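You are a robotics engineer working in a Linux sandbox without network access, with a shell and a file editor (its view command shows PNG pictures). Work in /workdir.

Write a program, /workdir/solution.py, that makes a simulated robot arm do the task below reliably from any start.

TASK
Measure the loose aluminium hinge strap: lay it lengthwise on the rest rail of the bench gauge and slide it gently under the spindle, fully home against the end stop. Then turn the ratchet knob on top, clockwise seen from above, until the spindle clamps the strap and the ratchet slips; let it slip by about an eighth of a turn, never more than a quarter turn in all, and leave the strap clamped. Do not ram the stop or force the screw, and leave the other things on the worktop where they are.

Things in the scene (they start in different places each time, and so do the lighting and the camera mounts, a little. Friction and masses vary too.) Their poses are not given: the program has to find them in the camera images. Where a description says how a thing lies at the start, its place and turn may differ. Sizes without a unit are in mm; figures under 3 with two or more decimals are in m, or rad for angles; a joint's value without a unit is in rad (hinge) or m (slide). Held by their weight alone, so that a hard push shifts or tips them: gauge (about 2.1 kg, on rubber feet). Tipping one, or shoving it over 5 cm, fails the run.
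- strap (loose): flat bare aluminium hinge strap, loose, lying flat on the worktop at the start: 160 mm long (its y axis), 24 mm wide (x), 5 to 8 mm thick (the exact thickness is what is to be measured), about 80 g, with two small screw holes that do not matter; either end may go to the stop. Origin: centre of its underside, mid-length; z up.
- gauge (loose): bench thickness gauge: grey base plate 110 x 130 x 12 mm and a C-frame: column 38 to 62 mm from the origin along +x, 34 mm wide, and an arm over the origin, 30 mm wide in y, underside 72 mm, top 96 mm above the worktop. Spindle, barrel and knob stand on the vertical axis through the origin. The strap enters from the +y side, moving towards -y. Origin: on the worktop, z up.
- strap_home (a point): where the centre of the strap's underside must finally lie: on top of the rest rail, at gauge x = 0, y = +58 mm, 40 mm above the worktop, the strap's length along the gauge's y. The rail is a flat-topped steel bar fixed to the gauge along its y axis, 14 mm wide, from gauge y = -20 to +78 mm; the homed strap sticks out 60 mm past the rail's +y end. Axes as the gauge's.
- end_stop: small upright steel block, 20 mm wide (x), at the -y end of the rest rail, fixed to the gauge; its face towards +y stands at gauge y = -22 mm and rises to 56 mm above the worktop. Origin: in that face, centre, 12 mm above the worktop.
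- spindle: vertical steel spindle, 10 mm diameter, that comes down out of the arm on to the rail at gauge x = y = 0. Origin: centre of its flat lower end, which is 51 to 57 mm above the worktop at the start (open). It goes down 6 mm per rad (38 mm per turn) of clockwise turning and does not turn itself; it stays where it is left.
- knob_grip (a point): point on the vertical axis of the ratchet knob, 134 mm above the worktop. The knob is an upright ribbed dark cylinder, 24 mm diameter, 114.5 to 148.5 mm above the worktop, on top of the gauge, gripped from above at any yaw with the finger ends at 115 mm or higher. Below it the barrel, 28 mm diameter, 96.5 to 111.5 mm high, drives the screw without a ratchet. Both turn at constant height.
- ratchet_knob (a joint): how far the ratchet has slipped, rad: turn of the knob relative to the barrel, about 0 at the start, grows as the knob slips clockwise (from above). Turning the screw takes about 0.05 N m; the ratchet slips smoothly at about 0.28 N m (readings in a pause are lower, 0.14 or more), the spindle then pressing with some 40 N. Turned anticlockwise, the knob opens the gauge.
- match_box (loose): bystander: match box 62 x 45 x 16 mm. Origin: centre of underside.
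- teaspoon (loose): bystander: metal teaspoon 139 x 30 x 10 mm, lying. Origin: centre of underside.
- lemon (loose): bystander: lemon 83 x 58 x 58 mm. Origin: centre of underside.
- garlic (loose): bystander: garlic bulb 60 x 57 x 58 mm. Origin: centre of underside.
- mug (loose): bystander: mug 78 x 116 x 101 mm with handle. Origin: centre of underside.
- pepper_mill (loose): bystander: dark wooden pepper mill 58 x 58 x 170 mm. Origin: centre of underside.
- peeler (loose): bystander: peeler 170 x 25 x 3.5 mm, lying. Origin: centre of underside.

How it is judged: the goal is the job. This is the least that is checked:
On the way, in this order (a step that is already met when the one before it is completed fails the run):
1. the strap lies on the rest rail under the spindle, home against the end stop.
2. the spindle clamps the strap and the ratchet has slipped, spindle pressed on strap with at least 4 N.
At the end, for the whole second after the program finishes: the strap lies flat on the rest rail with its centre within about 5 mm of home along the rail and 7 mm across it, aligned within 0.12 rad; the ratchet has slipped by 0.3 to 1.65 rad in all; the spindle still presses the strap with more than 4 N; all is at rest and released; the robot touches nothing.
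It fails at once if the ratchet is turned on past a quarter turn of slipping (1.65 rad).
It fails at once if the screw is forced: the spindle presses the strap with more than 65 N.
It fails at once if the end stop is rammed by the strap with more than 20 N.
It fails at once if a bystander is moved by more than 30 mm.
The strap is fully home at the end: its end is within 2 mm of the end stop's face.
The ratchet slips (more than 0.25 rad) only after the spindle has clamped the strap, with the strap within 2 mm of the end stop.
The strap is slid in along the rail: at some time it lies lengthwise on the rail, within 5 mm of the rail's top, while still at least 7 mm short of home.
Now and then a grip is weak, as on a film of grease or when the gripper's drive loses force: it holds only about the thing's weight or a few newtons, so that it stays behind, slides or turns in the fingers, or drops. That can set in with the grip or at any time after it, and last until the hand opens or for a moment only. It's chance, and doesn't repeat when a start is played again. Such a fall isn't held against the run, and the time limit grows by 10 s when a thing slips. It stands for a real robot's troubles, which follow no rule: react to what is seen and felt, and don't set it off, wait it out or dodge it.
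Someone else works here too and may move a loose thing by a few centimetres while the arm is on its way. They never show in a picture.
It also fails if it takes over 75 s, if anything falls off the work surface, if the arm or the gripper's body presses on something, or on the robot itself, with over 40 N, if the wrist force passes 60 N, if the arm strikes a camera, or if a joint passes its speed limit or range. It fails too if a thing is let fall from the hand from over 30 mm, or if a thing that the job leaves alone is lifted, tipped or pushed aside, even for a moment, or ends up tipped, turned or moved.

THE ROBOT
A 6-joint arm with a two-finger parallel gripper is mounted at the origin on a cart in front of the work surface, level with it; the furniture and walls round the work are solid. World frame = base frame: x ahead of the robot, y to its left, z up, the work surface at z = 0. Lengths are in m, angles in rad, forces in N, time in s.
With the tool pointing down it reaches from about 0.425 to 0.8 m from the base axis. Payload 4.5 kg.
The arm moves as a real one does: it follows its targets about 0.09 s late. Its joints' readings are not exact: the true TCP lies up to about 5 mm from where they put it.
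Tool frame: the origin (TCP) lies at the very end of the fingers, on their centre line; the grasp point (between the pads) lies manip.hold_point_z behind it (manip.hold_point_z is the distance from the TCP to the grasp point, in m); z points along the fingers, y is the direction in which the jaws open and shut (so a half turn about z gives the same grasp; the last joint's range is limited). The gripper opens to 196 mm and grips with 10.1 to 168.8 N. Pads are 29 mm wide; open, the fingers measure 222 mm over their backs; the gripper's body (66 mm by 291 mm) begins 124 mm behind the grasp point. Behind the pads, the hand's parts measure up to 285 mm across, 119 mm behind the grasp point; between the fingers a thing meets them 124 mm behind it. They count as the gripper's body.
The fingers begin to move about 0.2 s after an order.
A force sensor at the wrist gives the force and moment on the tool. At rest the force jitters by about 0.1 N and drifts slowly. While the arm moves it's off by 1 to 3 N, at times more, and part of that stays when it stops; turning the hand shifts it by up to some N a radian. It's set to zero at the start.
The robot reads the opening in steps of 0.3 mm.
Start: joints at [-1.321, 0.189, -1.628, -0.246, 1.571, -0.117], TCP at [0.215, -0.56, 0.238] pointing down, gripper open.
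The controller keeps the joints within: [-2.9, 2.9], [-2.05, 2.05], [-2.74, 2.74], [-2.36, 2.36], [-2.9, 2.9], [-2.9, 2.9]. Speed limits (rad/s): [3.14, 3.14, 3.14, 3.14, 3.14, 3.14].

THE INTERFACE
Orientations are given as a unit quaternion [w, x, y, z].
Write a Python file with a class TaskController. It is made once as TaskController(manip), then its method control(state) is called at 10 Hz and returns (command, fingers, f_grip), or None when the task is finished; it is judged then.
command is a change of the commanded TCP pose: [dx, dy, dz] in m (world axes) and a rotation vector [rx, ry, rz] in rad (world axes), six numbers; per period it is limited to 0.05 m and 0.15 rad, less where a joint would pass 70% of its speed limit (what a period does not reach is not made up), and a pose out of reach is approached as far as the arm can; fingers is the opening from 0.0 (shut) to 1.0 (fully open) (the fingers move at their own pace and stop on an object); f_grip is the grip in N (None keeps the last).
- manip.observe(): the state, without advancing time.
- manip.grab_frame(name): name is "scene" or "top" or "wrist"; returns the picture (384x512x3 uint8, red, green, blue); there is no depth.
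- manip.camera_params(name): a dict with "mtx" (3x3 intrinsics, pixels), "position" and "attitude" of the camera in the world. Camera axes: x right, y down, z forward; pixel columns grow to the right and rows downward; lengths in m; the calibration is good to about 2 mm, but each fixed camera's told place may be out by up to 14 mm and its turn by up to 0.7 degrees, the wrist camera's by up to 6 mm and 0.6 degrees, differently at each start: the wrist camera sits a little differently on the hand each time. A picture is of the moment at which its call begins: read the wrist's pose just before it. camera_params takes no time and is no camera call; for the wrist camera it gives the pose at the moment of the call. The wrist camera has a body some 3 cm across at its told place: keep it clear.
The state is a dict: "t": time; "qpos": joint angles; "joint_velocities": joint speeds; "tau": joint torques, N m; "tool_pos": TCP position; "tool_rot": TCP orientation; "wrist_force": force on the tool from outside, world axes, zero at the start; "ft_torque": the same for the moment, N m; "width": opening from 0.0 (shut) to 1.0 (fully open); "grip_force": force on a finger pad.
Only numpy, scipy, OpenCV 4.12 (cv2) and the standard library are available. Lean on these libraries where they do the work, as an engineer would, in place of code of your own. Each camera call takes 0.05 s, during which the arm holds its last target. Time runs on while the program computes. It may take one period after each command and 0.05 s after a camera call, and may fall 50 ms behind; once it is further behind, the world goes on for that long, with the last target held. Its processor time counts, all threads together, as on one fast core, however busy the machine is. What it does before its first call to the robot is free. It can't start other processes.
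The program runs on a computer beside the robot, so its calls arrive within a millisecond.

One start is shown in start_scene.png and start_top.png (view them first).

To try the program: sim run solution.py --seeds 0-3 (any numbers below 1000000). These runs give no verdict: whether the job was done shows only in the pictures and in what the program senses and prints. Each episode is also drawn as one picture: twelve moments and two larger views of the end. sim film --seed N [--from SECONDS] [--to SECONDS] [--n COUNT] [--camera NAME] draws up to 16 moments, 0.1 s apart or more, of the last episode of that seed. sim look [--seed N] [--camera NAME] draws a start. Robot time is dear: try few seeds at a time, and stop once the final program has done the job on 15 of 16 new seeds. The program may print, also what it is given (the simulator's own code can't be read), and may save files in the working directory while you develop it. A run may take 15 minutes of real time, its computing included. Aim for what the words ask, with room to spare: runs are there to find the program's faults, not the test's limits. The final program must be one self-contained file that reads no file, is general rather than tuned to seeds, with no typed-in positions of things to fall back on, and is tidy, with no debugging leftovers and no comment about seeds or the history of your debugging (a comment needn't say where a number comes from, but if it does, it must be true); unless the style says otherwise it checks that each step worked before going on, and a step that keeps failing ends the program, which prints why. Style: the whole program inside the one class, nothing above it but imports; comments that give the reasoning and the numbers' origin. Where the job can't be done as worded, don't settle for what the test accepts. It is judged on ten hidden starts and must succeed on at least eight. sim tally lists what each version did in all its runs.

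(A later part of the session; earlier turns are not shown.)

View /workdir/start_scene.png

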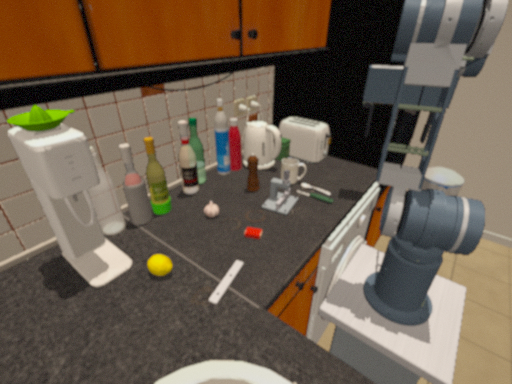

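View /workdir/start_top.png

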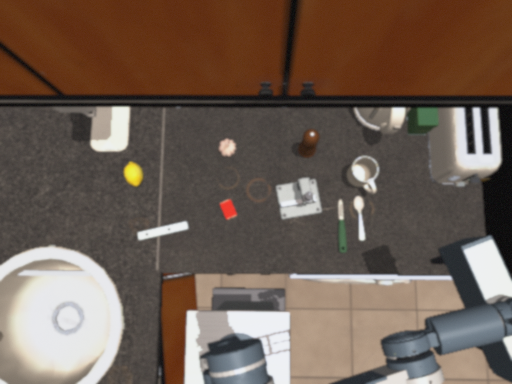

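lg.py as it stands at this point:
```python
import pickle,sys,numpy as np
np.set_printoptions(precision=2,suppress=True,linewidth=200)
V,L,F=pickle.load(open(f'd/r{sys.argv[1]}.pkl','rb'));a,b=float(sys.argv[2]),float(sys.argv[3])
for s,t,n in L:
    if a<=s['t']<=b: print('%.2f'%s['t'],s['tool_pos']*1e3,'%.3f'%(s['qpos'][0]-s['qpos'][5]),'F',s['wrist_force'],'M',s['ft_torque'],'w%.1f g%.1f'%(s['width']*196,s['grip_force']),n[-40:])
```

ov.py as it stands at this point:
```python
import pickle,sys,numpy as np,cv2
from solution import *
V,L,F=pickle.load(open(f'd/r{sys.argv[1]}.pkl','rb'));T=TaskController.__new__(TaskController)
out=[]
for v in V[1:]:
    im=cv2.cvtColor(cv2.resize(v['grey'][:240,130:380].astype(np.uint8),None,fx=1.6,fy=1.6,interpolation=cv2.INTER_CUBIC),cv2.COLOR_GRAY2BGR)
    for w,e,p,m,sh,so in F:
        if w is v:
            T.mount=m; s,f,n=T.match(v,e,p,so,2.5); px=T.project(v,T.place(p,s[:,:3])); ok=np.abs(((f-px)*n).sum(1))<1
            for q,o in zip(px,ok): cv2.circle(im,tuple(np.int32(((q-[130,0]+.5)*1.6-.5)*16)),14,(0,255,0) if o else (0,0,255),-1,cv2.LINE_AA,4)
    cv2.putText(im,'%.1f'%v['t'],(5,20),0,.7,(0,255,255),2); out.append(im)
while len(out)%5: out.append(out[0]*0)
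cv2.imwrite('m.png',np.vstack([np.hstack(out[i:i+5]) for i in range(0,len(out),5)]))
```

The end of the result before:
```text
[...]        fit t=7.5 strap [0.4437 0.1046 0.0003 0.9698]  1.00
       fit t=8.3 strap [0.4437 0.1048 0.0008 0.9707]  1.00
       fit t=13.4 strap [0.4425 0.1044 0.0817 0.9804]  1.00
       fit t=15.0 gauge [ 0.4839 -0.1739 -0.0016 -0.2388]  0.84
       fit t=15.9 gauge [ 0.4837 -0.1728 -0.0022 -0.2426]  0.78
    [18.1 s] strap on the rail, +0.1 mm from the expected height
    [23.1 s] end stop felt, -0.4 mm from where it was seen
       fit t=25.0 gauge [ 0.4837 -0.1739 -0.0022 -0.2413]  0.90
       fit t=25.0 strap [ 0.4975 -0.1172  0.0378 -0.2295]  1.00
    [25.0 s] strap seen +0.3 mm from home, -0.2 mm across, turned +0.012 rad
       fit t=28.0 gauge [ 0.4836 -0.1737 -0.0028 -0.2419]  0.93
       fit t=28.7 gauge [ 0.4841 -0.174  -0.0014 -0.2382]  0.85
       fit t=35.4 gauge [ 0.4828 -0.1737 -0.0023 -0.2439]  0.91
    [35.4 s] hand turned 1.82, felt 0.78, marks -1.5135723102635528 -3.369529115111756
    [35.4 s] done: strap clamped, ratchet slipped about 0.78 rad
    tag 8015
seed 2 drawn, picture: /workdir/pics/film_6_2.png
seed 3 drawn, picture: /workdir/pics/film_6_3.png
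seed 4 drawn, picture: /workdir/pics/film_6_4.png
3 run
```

```bash
cd /workdir; python3 lg.py 11789 10.5 13.3; echo; python3 lg.py 11789 18 19.6;  python3 lg.py 11789 22.5 24.6; python3 lg.py 11789 32.3 38;python3 lg.py 8015 10.5 13; python3 ov.py 11789; sim film --seed 2 --from 9 --to 12 --n 6
```

View /workdir/m.png

View /workdir/pics/film_6_2.png

```text
10.50 [490.85 193.     4.09] -0.339 F [-0.54 -0.14 -0.04] M [-0.02  0.    0.  ] w38.1 g0.0 load/pick_up/feel
10.60 [490.85 193.     3.8 ] -0.339 F [-0.34 -0.05 -0.34] M [-0.01  0.01 -0.  ] w38.1 g0.0 load/pick_up/feel
10.70 [490.84 192.99   3.49] -0.339 F [-0.24 -0.19 -0.39] M [-0.02  0.    0.  ] w38.1 g0.0 load/pick_up/feel
10.80 [490.85 193.     3.2 ] -0.339 F [-0.33 -0.06 -0.36] M [-0.02 -0.   -0.01] w38.1 g0.0 load/pick_up/feel
10.90 [490.83 193.     2.88] -0.339 F [-0.35 -0.29 -0.47] M [-0.02  0.01 -0.  ] w38.1 g0.0 load/pick_up/feel
11.00 [490.85 193.     2.61] -0.339 F [-0.06 -0.11 -0.34] M [-0.01  0.   -0.  ] w38.1 g0.0 load/pick_up/feel
11.10 [490.85 193.     2.3 ] -0.339 F [-0.12 -0.13 -0.33] M [-0.02 -0.   -0.  ] w38.1 g0.0 load/pick_up/feel
11.20 [490.85 193.     2.  ] -0.339 F [-0.16  0.09 -0.28] M [-0.02 -0.01 -0.01] w38.1 g0.0 load/pick_up/feel
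11.30 [490.86 193.     1.7 ] -0.339 F [-0.29 -0.26 -0.67] M [-0.01  0.01 -0.  ] w38.1 g0.0 load/pick_up/feel
11.40 [490.86 193.     1.41] -0.339 F [-0.19 -0.04 -0.64] M [-0.02 -0.   -0.  ] w38.1 g0.0 load/pick_up/feel
11.50 [490.84 192.99   1.08] -0.339 F [-0.44  0.02 -0.67] M [-0.01  0.   -0.01] w38.1 g0.0 load/pick_up/feel
11.60 [490.85 193.     0.8 ] -0.339 F [-0.38 -0.23 -0.65] M [-0.02  0.   -0.  ] w38.1 g0.0 load/pick_up/feel
11.70 [490.85 193.     0.51] -0.339 F [-0.38 -0.15 -0.5 ] M [-0.02  0.01  0.  ] w38.1 g0.0 load/pick_up/feel
11.80 [490.87 193.01   0.21] -0.339 F [-0.53 -0.03 -0.7 ] M [-0.01  0.01 -0.  ] w38.1 g0.0 load/pick_up/feel
11.90 [490.87 193.01  -0.09] -0.339 F [-0.26 -0.15 -0.61] M [-0.03 -0.   -0.  ] w38.1 g0.0 load/pick_up/feel
12.00 [490.84 192.99  -0.42] -0.339 F [-0.15  0.08 -0.6 ] M [-0.02  0.01 -0.01] w38.1 g0.0 load/pick_up/feel
12.10 [490.86 193.    -0.7 ] -0.339 F [-0.42 -0.2  -0.43] M [-0.01  0.01 -0.01] w38.1 g0.0 load/pick_up/feel
12.20 [490.85 193.    -1.  ] -0.339 F [-0.43 -0.1  -0.6 ] M [-0.01  0.    0.01] w38.1 g0.0 load/pick_up/feel
12.30 [490.84 192.99  -1.32] -0.339 F [-0.33 -0.07 -0.45] M [-0.02  0.01 -0.  ] w38.1 g0.0 load/pick_up/feel
12.40 [490.9  193.01  -1.5 ] -0.339 F [-5.76 -1.21  8.51] M [-0.51  1.74 -0.13] w38.1 g4.4 load/pick_up/feel
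12.50 [490.88 193.02  -1.52] -0.339 F [-6.71 -1.04 10.14] M [-0.52  2.02 -0.14] w38.1 g5.3 load/pick_up/close/wait
12.60 [490.85 192.99  -1.5 ] -0.339 F [-1.75 -0.13  5.34] M [-0.15  0.54 -0.03] w38.1 g2.9 load/pick_up/close/wait
12.70 [490.85 193.01  -1.5 ] -0.339 F [-1.66 -0.25  5.46] M [-0.18  0.49 -0.04] w38.1 g3.0 load/pick_up/close/wait
12.80 [490.65 191.38  -1.6 ] -0.339 F [-3.12 -4.27  6.64] M [-1.45  0.77  0.03] w24.3 g3.6 load/pick_up/close/wait
12.90 [490.66 191.36  -1.61] -0.339 F [-1.41 -4.41  4.75] M [-1.4   0.4   0.04] w23.0 g80.4 load/pick_up/close/wait
13.00 [490.68 191.37  -1.59] -0.339 F [-1.38 -4.48  4.81] M [-1.39  0.4   0.04] w23.0 g80.4 load/pick_up/move
13.10 [489.85 192.25  -0.95] -0.339 F [-0.77  0.42 -2.64] M [ 0.07  0.06 -0.  ] w23.0 g80.0 load/pick_up/move
13.20 [489.63 192.53   4.36] -0.339 F [-0.59  0.05 -2.7 ] M [-0.02  0.03 -0.  ] w23.0 g80.0 load/pick_up/move
13.30 [490.1  192.62  14.69] -0.339 F [-1.19 -0.93 -2.54] M [-0.01  0.01  0.01] w23.0 g80.0 load/pick_up/move

18.05 [ 539.43 -164.48   40.34] -1.517 F [ 0.04 -0.02 -1.19] M [-0.01  0.01 -0.  ] w23.0 g80.0 load/lay_on_rail/feel
18.15 [ 539.43 -164.49   40.1 ] -1.517 F [ 0.32 -0.25 -0.95] M [-0.01 -0.   -0.  ] w23.0 g80.0 load/lay_on_rail/feel
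18.25 [ 539.44 -164.47   39.85] -1.517 F [ 0.44 -0.19 -1.09] M [-0.02  0.01  0.  ] w23.0 g80.0 load/lay_on_rail/feel
18.35 [ 539.42 -164.48   39.58] -1.517 F [ 0.37 -0.02 -0.86] M [-0.01  0.    0.01] w23.0 g80.0 load/lay_on_rail/feel
18.45 [ 539.45 -164.48   39.36] -1.517 F [ 0.43 -0.14 -1.14] M [-0.01  0.01 -0.  ] w23.0 g80.0 load/lay_on_rail/feel
18.55 [ 539.43 -164.48   39.1 ] -1.517 F [ 0.55 -0.24 -1.26] M [-0.01  0.01  0.01] w23.0 g80.0 load/lay_on_rail/feel
18.65 [ 539.44 -164.48   38.86] -1.517 F [ 0.43 -0.16 -0.93] M [-0.03  0.01  0.01] w23.0 g80.0 load/lay_on_rail/feel
18.75 [ 539.51 -164.53   38.69] -1.517 F [ 0.17 -0.11 -0.25] M [-0.06  0.04 -0.01] w23.0 g80.0 load/lay_on_rail/feel
18.85 [ 539.62 -164.59   38.56] -1.517 F [-0.11  0.07  0.88] M [-0.06  0.11 -0.01] w23.0 g80.0 load/lay_on_rail/feel
18.95 [ 539.68 -164.61   38.53] -1.517 F [-0.24  0.11  1.48] M [-0.07  0.15 -0.02] w23.0 g80.0 load/slide_home/feel/tare/wait
19.05 [ 539.69 -164.6    38.54] -1.517 F [-0.18  0.11  1.44] M [-0.07  0.14 -0.01] w23.0 g80.0 load/slide_home/feel/tare/wait
19.15 [ 539.66 -164.6    38.51] -1.517 F [ 0.81 -0.4   2.07] M [-0.23 -0.13  0.01] w23.0 g80.0 load/slide_home/feel
19.25 [ 539.61 -164.56   38.48] -1.517 F [ 1.04 -0.44  3.79] M [-0.26 -0.21  0.03] w23.0 g80.0 load/slide_home/feel
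19.35 [ 539.51 -165.     38.5 ] -1.517 F [0.17 0.65 2.98] M [ 0.09 -0.03  0.  ] w23.0 g80.0 load/slide_home/feel
19.45 [ 539.34 -166.05   38.56] -1.517 F [-0.07  0.23  0.7 ] M [-0.02  0.    0.  ] w23.0 g80.0 load/slide_home/feel
19.55 [ 539.4  -167.26   38.58] -1.517 F [0.55 0.17 0.29] M [-0.03  0.   -0.  ] w23.0 g80.0 load/slide_home/feel
22.55 [ 540.97 -193.51   38.61] -1.517 F [ 0.23  0.07 -0.27] M [-0.02  0.01 -0.  ] w23.0 g80.0 load/slide_home/feel
22.65 [ 541.   -193.79   38.6 ] -1.517 F [0.15 0.01 0.12] M [-0.02  0.01  0.  ] w23.0 g80.0 load/slide_home/feel
22.75 [ 541.02 -194.08   38.59] -1.517 F [ 0.27  0.29 -0.09] M [-0.02  0.    0.01] w23.0 g80.0 load/slide_home/feel
22.85 [ 541.04 -194.39   38.59] -1.517 F [ 0.2   0.37 -0.13] M [-0.02 -0.   -0.  ] w23.0 g80.0 load/slide_home/feel
22.95 [ 541.05 -194.7    38.6 ] -1.517 F [0.25 0.23 0.13] M [-0.03 -0.    0.  ] w23.0 g80.0 load/slide_home/feel
23.05 [ 541.07 -195.01   38.61] -1.517 F [ 0.3   0.19 -0.14] M [-0.02 -0.   -0.  ] w23.0 g80.0 load/slide_home/feel
23.15 [ 541.08 -195.31   38.59] -1.517 F [ 0.42  0.29 -0.25] M [-0.02  0.   -0.  ] w23.0 g80.0 load/slide_home/feel
23.25 [ 541.09 -195.62   38.59] -1.517 F [ 0.34  0.52 -0.16] M [-0.01  0.   -0.  ] w23.0 g80.0 load/slide_home/feel
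23.35 [ 541.12 -195.89   38.6 ] -1.517 F [ 0.46  0.22 -0.15] M [-0.02  0.01 -0.  ] w23.0 g80.0 load/slide_home/feel
23.45 [ 541.13 -196.21   38.59] -1.517 F [ 0.34  0.44 -0.35] M [-0.02  0.   -0.  ] w23.0 g80.0 load/slide_home/feel
23.55 [ 541.14 -196.52   38.59] -1.517 F [ 0.55  0.42 -0.21] M [-0.02  0.01  0.01] w23.0 g80.0 load/slide_home/feel
23.65 [ 541.17 -196.8    38.61] -1.517 F [ 0.48  0.42 -0.23] M [-0.01  0.    0.  ] w23.0 g80.0 load/slide_home/feel
23.75 [ 541.18 -197.1    38.6 ] -1.517 F [ 0.32  0.43 -0.25] M [-0.01  0.01  0.  ] w23.0 g80.0 load/slide_home/feel
23.85 [ 541.18 -197.35   38.57] -1.517 F [-0.12  1.06  0.01] M [ 0.13  0.07 -0.02] w23.0 g80.0 load/slide_home/feel
23.95 [ 541.26 -197.37   38.54] -1.517 F [-0.78  2.48  1.13] M [ 0.49  0.24 -0.05] w23.0 g80.0 load/slide_home/feel
24.05 [ 541.32 -197.4    38.52] -1.517 F [-1.36  4.24  2.48] M [ 0.99  0.48 -0.08] w23.0 g80.0 load/slide_home/feel
24.15 [ 541.34 -197.41   38.51] -1.517 F [-1.77  4.54  2.66] M [ 1.08  0.55 -0.1 ] w23.0 g80.0 load/slide_home/release/wait
24.25 [ 541.35 -197.41   38.53] -1.517 F [-1.75  4.48  2.66] M [ 1.07  0.55 -0.1 ] w23.0 g80.0 load/slide_home/release/wait
24.35 [ 541.36 -197.4    38.53] -1.517 F [-1.15  3.93  2.29] M [ 0.89  0.42 -0.08] w23.0 g80.0 load/slide_home/release/wait
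24.45 [ 541.06 -198.01   38.53] -1.517 F [ 0.13 -0.19 -0.44] M [-0.02 -0.    0.01] w36.8 g0.0 load/slide_home/release/wait
24.55 [ 541.1  -197.99   38.54] -1.517 F [ 0.13  0.06 -0.42] M [-0.01  0.   -0.  ] w44.0 g0.0 load/inspect_rail/move
32.35 [ 544.61 -254.23  158.19] 0.962 F [-0.26 -0.58 -0.41] M [-0.01  0.01 -0.01] w49.9 g0.0 clamp/grip_knob/move
32.45 [ 544.48 -254.16  148.17] 0.962 F [-0.31 -0.55 -0.27] M [-0.    0.01 -0.  ] w49.9 g0.0 clamp/grip_knob/move
32.55 [ 544.5  -254.17  138.37] 0.962 F [-0.67 -0.54 -0.87] M [-0.02  0.01 -0.  ] w49.9 g0.0 clamp/grip_knob/move
32.65 [ 544.34 -254.04  129.34] 0.962 F [ 0.13 -0.32 -0.75] M [-0.01  0.01  0.  ] w49.9 g0.0 clamp/grip_knob/move
32.75 [ 544.28 -254.02  123.47] 0.962 F [-0.17  0.3  -0.58] M [0.01 0.01 0.01] w49.9 g0.0 clamp/grip_knob/move/settle/wait
32.85 [ 544.34 -254.04  121.03] 0.962 F [-0.28 -0.06 -0.84] M [0.01 0.02 0.01] w49.9 g0.0 clamp/grip_knob/move/settle/wait
32.95 [ 544.56 -254.19  121.05] 0.962 F [ 0.12 -0.34  0.02] M [-0.01 -0.    0.  ] w49.9 g0.0 clamp/grip_knob/tare/wait
33.05 [ 544.57 -254.2   121.06] 0.962 F [ 0.07 -0.18 -0.06] M [-0.   -0.01  0.  ] w49.9 g0.0 clamp/grip_knob/tare/wait
33.15 [ 544.58 -254.21  121.07] 0.962 F [ 0.06 -0.19 -0.12] M [-0.01  0.   -0.01] w49.9 g0.0 clamp/grip_knob/close/wait
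33.25 [ 544.58 -254.19  121.07] 0.962 F [ 0.1  -0.01 -0.09] M [-0.01  0.   -0.  ] w49.9 g0.0 clamp/grip_knob/close/wait
33.35 [ 544.56 -254.2   121.05] 0.962 F [ 0.13 -0.19 -0.12] M [-0.01  0.01 -0.01] w49.9 g0.0 clamp/grip_knob/close/wait
33.45 [ 544.52 -254.18  121.02] 0.962 F [ 0.22 -0.22 -0.08] M [-0.01 -0.   -0.  ] w36.4 g0.0 clamp/grip_knob/close/wait
33.55 [ 544.65 -254.25  121.1 ] 0.962 F [ 3.27 -2.7  -2.37] M [-0.63 -0.85 -0.  ] w23.0 g60.0 clamp/grip_knob/close/wait
33.65 [ 544.65 -254.26  121.11] 0.962 F [ 3.25 -2.37 -2.5 ] M [-0.61 -0.84 -0.01] w23.0 g60.0 clamp/turn_knob
33.75 [ 544.65 -254.25  121.1 ] 0.942 F [ 3.39 -2.34 -2.41] M [-0.57 -0.75  0.06] w23.0 g60.0 clamp/turn_knob
33.85 [ 544.64 -254.27  121.1 ] 0.889 F [ 1.82 -0.62 -2.37] M [-0.43 -0.56  0.05] w23.0 g60.0 clamp/turn_knob
33.95 [ 544.63 -254.24  121.09] 0.830 F [ 1.42 -1.39 -2.45] M [-0.27 -0.37  0.05] w23.0 g60.0 clamp/turn_knob
34.05 [ 544.64 -254.23  121.08] 0.770 F [ 1.18 -0.81 -1.52] M [-0.1  -0.19  0.05] w23.0 g60.0 clamp/turn_knob
34.15 [ 544.61 -254.22  121.05] 0.710 F [ 0.4  -0.75 -1.03] M [-0.   -0.07  0.04] w23.0 g60.0 clamp/turn_knob
34.25 [ 544.63 -254.19  121.07] 0.650 F [ 0.07  0.11 -0.41] M [0.04 0.1  0.05] w23.0 g60.0 clamp/turn_knob
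34.35 [ 544.64 -254.16  121.08] 0.590 F [-0.37  0.22  0.22] M [0.14 0.23 0.05] w23.0 g60.0 clamp/turn_knob
34.45 [ 544.62 -254.14  121.04] 0.530 F [-1.05  0.3   1.04] M [0.26 0.35 0.06] w23.0 g60.0 clamp/turn_knob
34.55 [ 544.62 -254.13  121.04] 0.470 F [-1.09  0.68  1.14] M [0.35 0.47 0.05] w23.0 g60.0 clamp/turn_knob
34.65 [ 544.61 -254.09  121.01] 0.410 F [-1.73  1.62  1.34] M [0.46 0.56 0.06] w23.0 g60.0 clamp/turn_knob
34.75 [ 544.61 -254.09  121.02] 0.350 F [-2.33  1.7   2.06] M [0.56 0.65 0.05] w23.0 g60.0 clamp/turn_knob
34.85 [ 544.63 -254.08  121.03] 0.290 F [-2.42  1.85  2.39] M [0.61 0.75 0.06] w23.0 g60.0 clamp/turn_knob
34.95 [ 544.64 -254.04  121.02] 0.230 F [-2.52  2.32  2.81] M [0.67 0.83 0.06] w23.0 g60.0 clamp/turn_knob
35.05 [ 544.66 -253.99  121.01] 0.170 F [-3.4   3.07  2.87] M [0.75 0.91 0.06] w23.0 g60.0 clamp/turn_knob
35.15 [ 544.66 -253.98  121.02] 0.110 F [-3.27  2.69  3.87] M [0.8  0.97 0.05] w23.0 g60.0 clamp/turn_knob
35.25 [ 544.67 -253.95  121.01] 0.050 F [-3.69  3.12  3.02] M [0.87 1.02 0.05] w23.0 g60.0 clamp/turn_knob
35.35 [ 544.67 -253.9   121.  ] -0.010 F [-2.54  3.12  4.28] M [0.9  1.05 0.06] w23.0 g60.0 clamp/turn_knob
35.45 [ 544.67 -253.88  120.98] -0.070 F [-4.03  3.33  4.04] M [0.95 1.09 0.06] w23.0 g60.0 clamp/turn_knob
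35.55 [ 544.68 -253.85  120.98] -0.130 F [-4.2   3.98  5.11] M [0.98 1.11 0.06] w23.0 g60.0 clamp/turn_knob
35.65 [ 544.7  -253.83  121.  ] -0.190 F [-3.68  3.21  5.31] M [1.01 1.1  0.14] w23.0 g60.0 clamp/turn_knob
35.75 [ 544.7  -253.79  120.97] -0.250 F [-3.19  2.77  5.23] M [1.01 1.1  0.21] w23.0 g60.0 clamp/turn_knob
35.85 [ 544.72 -253.78  120.98] -0.309 F [-3.99  3.21  5.06] M [1.02 1.1  0.29] w23.0 g60.0 clamp/turn_knob
35.95 [ 544.72 -253.73  120.97] -0.369 F [-4.16  4.23  6.41] M [1.04 1.1  0.28] w23.0 g60.0 clamp/turn_knob
36.05 [ 544.72 -253.72  120.95] -0.429 F [-3.68  3.45  6.22] M [1.04 1.09 0.28] w23.0 g60.0 clamp/turn_knob
36.15 [ 544.72 -253.7   120.95] -0.489 F [-4.05  3.86  6.27] M [1.06 1.07 0.29] w23.0 g60.0 clamp/turn_knob
36.25 [ 544.74 -253.64  120.94] -0.549 F [-3.71  4.37  6.79] M [1.06 1.05 0.28] w23.0 g60.0 clamp/turn_knob
36.35 [ 544.76 -253.63  120.96] -0.609 F [-3.42  3.85  7.07] M [1.05 1.01 0.29] w23.0 g60.0 clamp/turn_knob
36.45 [ 544.77 -253.59  120.95] -0.669 F [-3.69  3.2   7.26] M [1.06 0.99 0.29] w23.0 g60.0 clamp/turn_knob
36.55 [ 544.77 -253.57  120.95] -0.729 F [-3.04  3.73  6.94] M [1.04 0.94 0.29] w23.0 g60.0 clamp/turn_knob
36.65 [ 544.79 -253.54  120.93] -0.789 F [-3.44  3.82  7.75] M [1.05 0.92 0.29] w23.0 g60.0 clamp/turn_knob
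36.75 [ 544.82 -253.51  120.95] -0.849 F [-2.91  3.53  7.08] M [1.03 0.87 0.29] w23.0 g60.0 clamp/turn_knob
36.85 [ 544.82 -253.48  120.94] -0.909 F [-3.54  3.67  7.07] M [1.02 0.83 0.29] w23.0 g60.0 clamp/turn_knob
36.95 [ 544.84 -253.45  120.94] -0.955 F [-2.22  3.7   7.2 ] M [1.02 0.79 0.28] w23.0 g60.0 clamp/turn_knob/wait
37.05 [ 544.84 -253.44  120.95] -0.971 F [-2.26  3.63  7.34] M [1.01 0.77 0.28] w23.0 g60.0 clamp/turn_knob/wait
37.15 [ 544.85 -253.46  120.97] -0.974 F [-2.04  3.81  7.39] M [1.   0.78 0.29] w23.0 g60.0 clamp/release/wait
37.25 [ 544.85 -253.46  120.96] -0.974 F [-2.11  3.93  7.37] M [1.01 0.77 0.3 ] w23.0 g60.0 clamp/release/wait
37.35 [ 544.84 -253.44  120.94] -0.974 F [-2.18  3.86  7.37] M [1.01 0.77 0.29] w23.0 g60.0 clamp/release/wait
37.45 [ 544.56 -253.26  120.6 ] -0.975 F [0.61 0.24 0.06] M [ 0.01 -0.   -0.  ] w36.8 g0.0 clamp/release/wait
37.55 [ 544.46 -253.27  120.51] -0.975 F [ 0.61 -0.09 -0.26] M [-0.01  0.01  0.  ] w48.2 g0.0 clamp/move
37.65 [ 543.65 -252.88  121.73] -0.975 F [ 0.67 -0.17 -1.68] M [0.02 0.04 0.01] w49.9 g0.0 clamp/move
37.75 [ 543.51 -252.85  130.84] -0.975 F [ 0.5   0.35 -2.29] M [-0.    0.01 -0.01] w49.9 g0.0 clamp/move
37.85 [ 543.77 -253.03  147.81] -0.975 F [-0.25 -0.45 -1.41] M [-0.01  0.    0.  ] w49.9 g0.0 clamp/move
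37.95 [ 544.53 -253.48  168.8 ] -0.975 F [0.59 0.44 0.82] M [-0.03 -0.02  0.  ] w49.9 g0.0 clamp/move
10.58 [443.62 104.64   2.24] -0.600 F [ 0.3  -0.07  0.11] M [-0.02  0.   -0.  ] w38.1 g0.0 load/pick_up/feel
10.68 [443.64 104.62   1.95] -0.600 F [ 0.09 -0.03  0.36] M [-0.02 -0.01 -0.  ] w38.1 g0.0 load/pick_up/feel
10.78 [443.64 104.63   1.65] -0.600 F [ 0.06 -0.11 -0.  ] M [-0.01  0.   -0.01] w38.1 g0.0 load/pick_up/feel
10.88 [443.64 104.62   1.35] -0.600 F [-0.07  0.03  0.24] M [-0.02  0.   -0.  ] w38.1 g0.0 load/pick_up/feel
10.98 [443.65 104.63   1.06] -0.600 F [0.3  0.24 0.17] M [-0.01 -0.01 -0.01] w38.1 g0.0 load/pick_up/feel
11.08 [443.65 104.63   0.76] -0.600 F [0.2  0.24 0.39] M [-0.02 -0.01 -0.  ] w38.1 g0.0 load/pick_up/feel
11.18 [443.63 104.62   0.45] -0.600 F [ 0.29 -0.02  0.19] M [-0.01 -0.01 -0.  ] w38.1 g0.0 load/pick_up/feel
11.28 [443.65 104.62   0.15] -0.600 F [0.03 0.1  0.29] M [-0.01 -0.01  0.  ] w38.1 g0.0 load/pick_up/feel
11.38 [443.64 104.62  -0.14] -0.600 F [-0.17  0.44  0.37] M [-0.01  0.01 -0.  ] w38.1 g0.0 load/pick_up/feel
11.48 [443.65 104.62  -0.44] -0.600 F [0.35 0.43 0.06] M [-0.01 -0.   -0.01] w38.1 g0.0 load/pick_up/feel
11.58 [443.63 104.63  -0.76] -0.600 F [0.13 0.23 0.07] M [-0.   -0.01 -0.  ] w38.1 g0.0 load/pick_up/feel
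11.68 [443.63 104.63  -1.05] -0.600 F [0.3  0.26 0.12] M [-0.02 -0.    0.  ] w38.1 g0.0 load/pick_up/feel
11.78 [443.67 104.63  -1.33] -0.600 F [-0.99  0.08  3.18] M [-0.08  0.47 -0.02] w38.1 g1.7 load/pick_up/feel
11.88 [443.64 104.63  -1.37] -0.600 F [-4.12  0.47  8.49] M [-0.12  1.44 -0.1 ] w38.1 g4.2 load/pick_up/close/wait
11.98 [443.62 104.62  -1.32] -0.600 F [2.13 0.46 1.88] M [ 0.02 -0.45  0.02] w38.1 g0.8 load/pick_up/close/wait
12.08 [443.45 104.59  -1.34] -0.600 F [2.25 0.28 1.8 ] M [-0.02 -0.46  0.03] w38.1 g0.9 load/pick_up/close/wait
12.18 [443.19 103.43  -1.46] -0.600 F [-2.38 -3.3   4.89] M [-1.11  0.82  0.03] w24.3 g2.7 load/pick_up/close/wait
12.28 [443.2  103.49  -1.45] -0.600 F [-0.   -2.72  1.82] M [-0.83  0.13  0.03] w23.0 g80.3 load/pick_up/close/wait
12.38 [443.15 104.58  -1.38] -0.600 F [0.53 0.16 0.42] M [-0.05 -0.06 -0.01] w23.0 g80.0 load/pick_up/move
12.48 [442.75 104.66  -0.21] -0.600 F [-0.06  0.23 -2.05] M [-0.02  0.01 -0.  ] w23.0 g80.0 load/pick_up/move
12.58 [442.87 104.67   5.31] -0.600 F [ 0.35  0.36 -2.14] M [-0.02 -0.   -0.  ] w23.0 g80.0 load/pick_up/move
12.68 [443.02 104.67  15.23] -0.600 F [ 1.46  0.42 -1.95] M [-0.03 -0.01 -0.  ] w23.0 g80.0 load/pick_up/move
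12.78 [443.29 104.7   28.39] -0.600 F [ 0.78 -0.17 -0.77] M [-0.03 -0.01  0.  ] w23.0 g80.0 load/pick_up/move
12.88 [443.45 104.71  41.98] -0.600 F [ 0.78  0.36 -0.94] M [-0.01 -0.02 -0.  ] w23.0 g80.0 load/pick_up/move
12.98 [443.46 104.73  55.48] -0.600 F [ 1.03 -0.19 -0.21] M [-0.03 -0.02  0.  ] w23.0 g80.0 load/pick_up/move
picture: /workdir/pics/part_0_2.png
```

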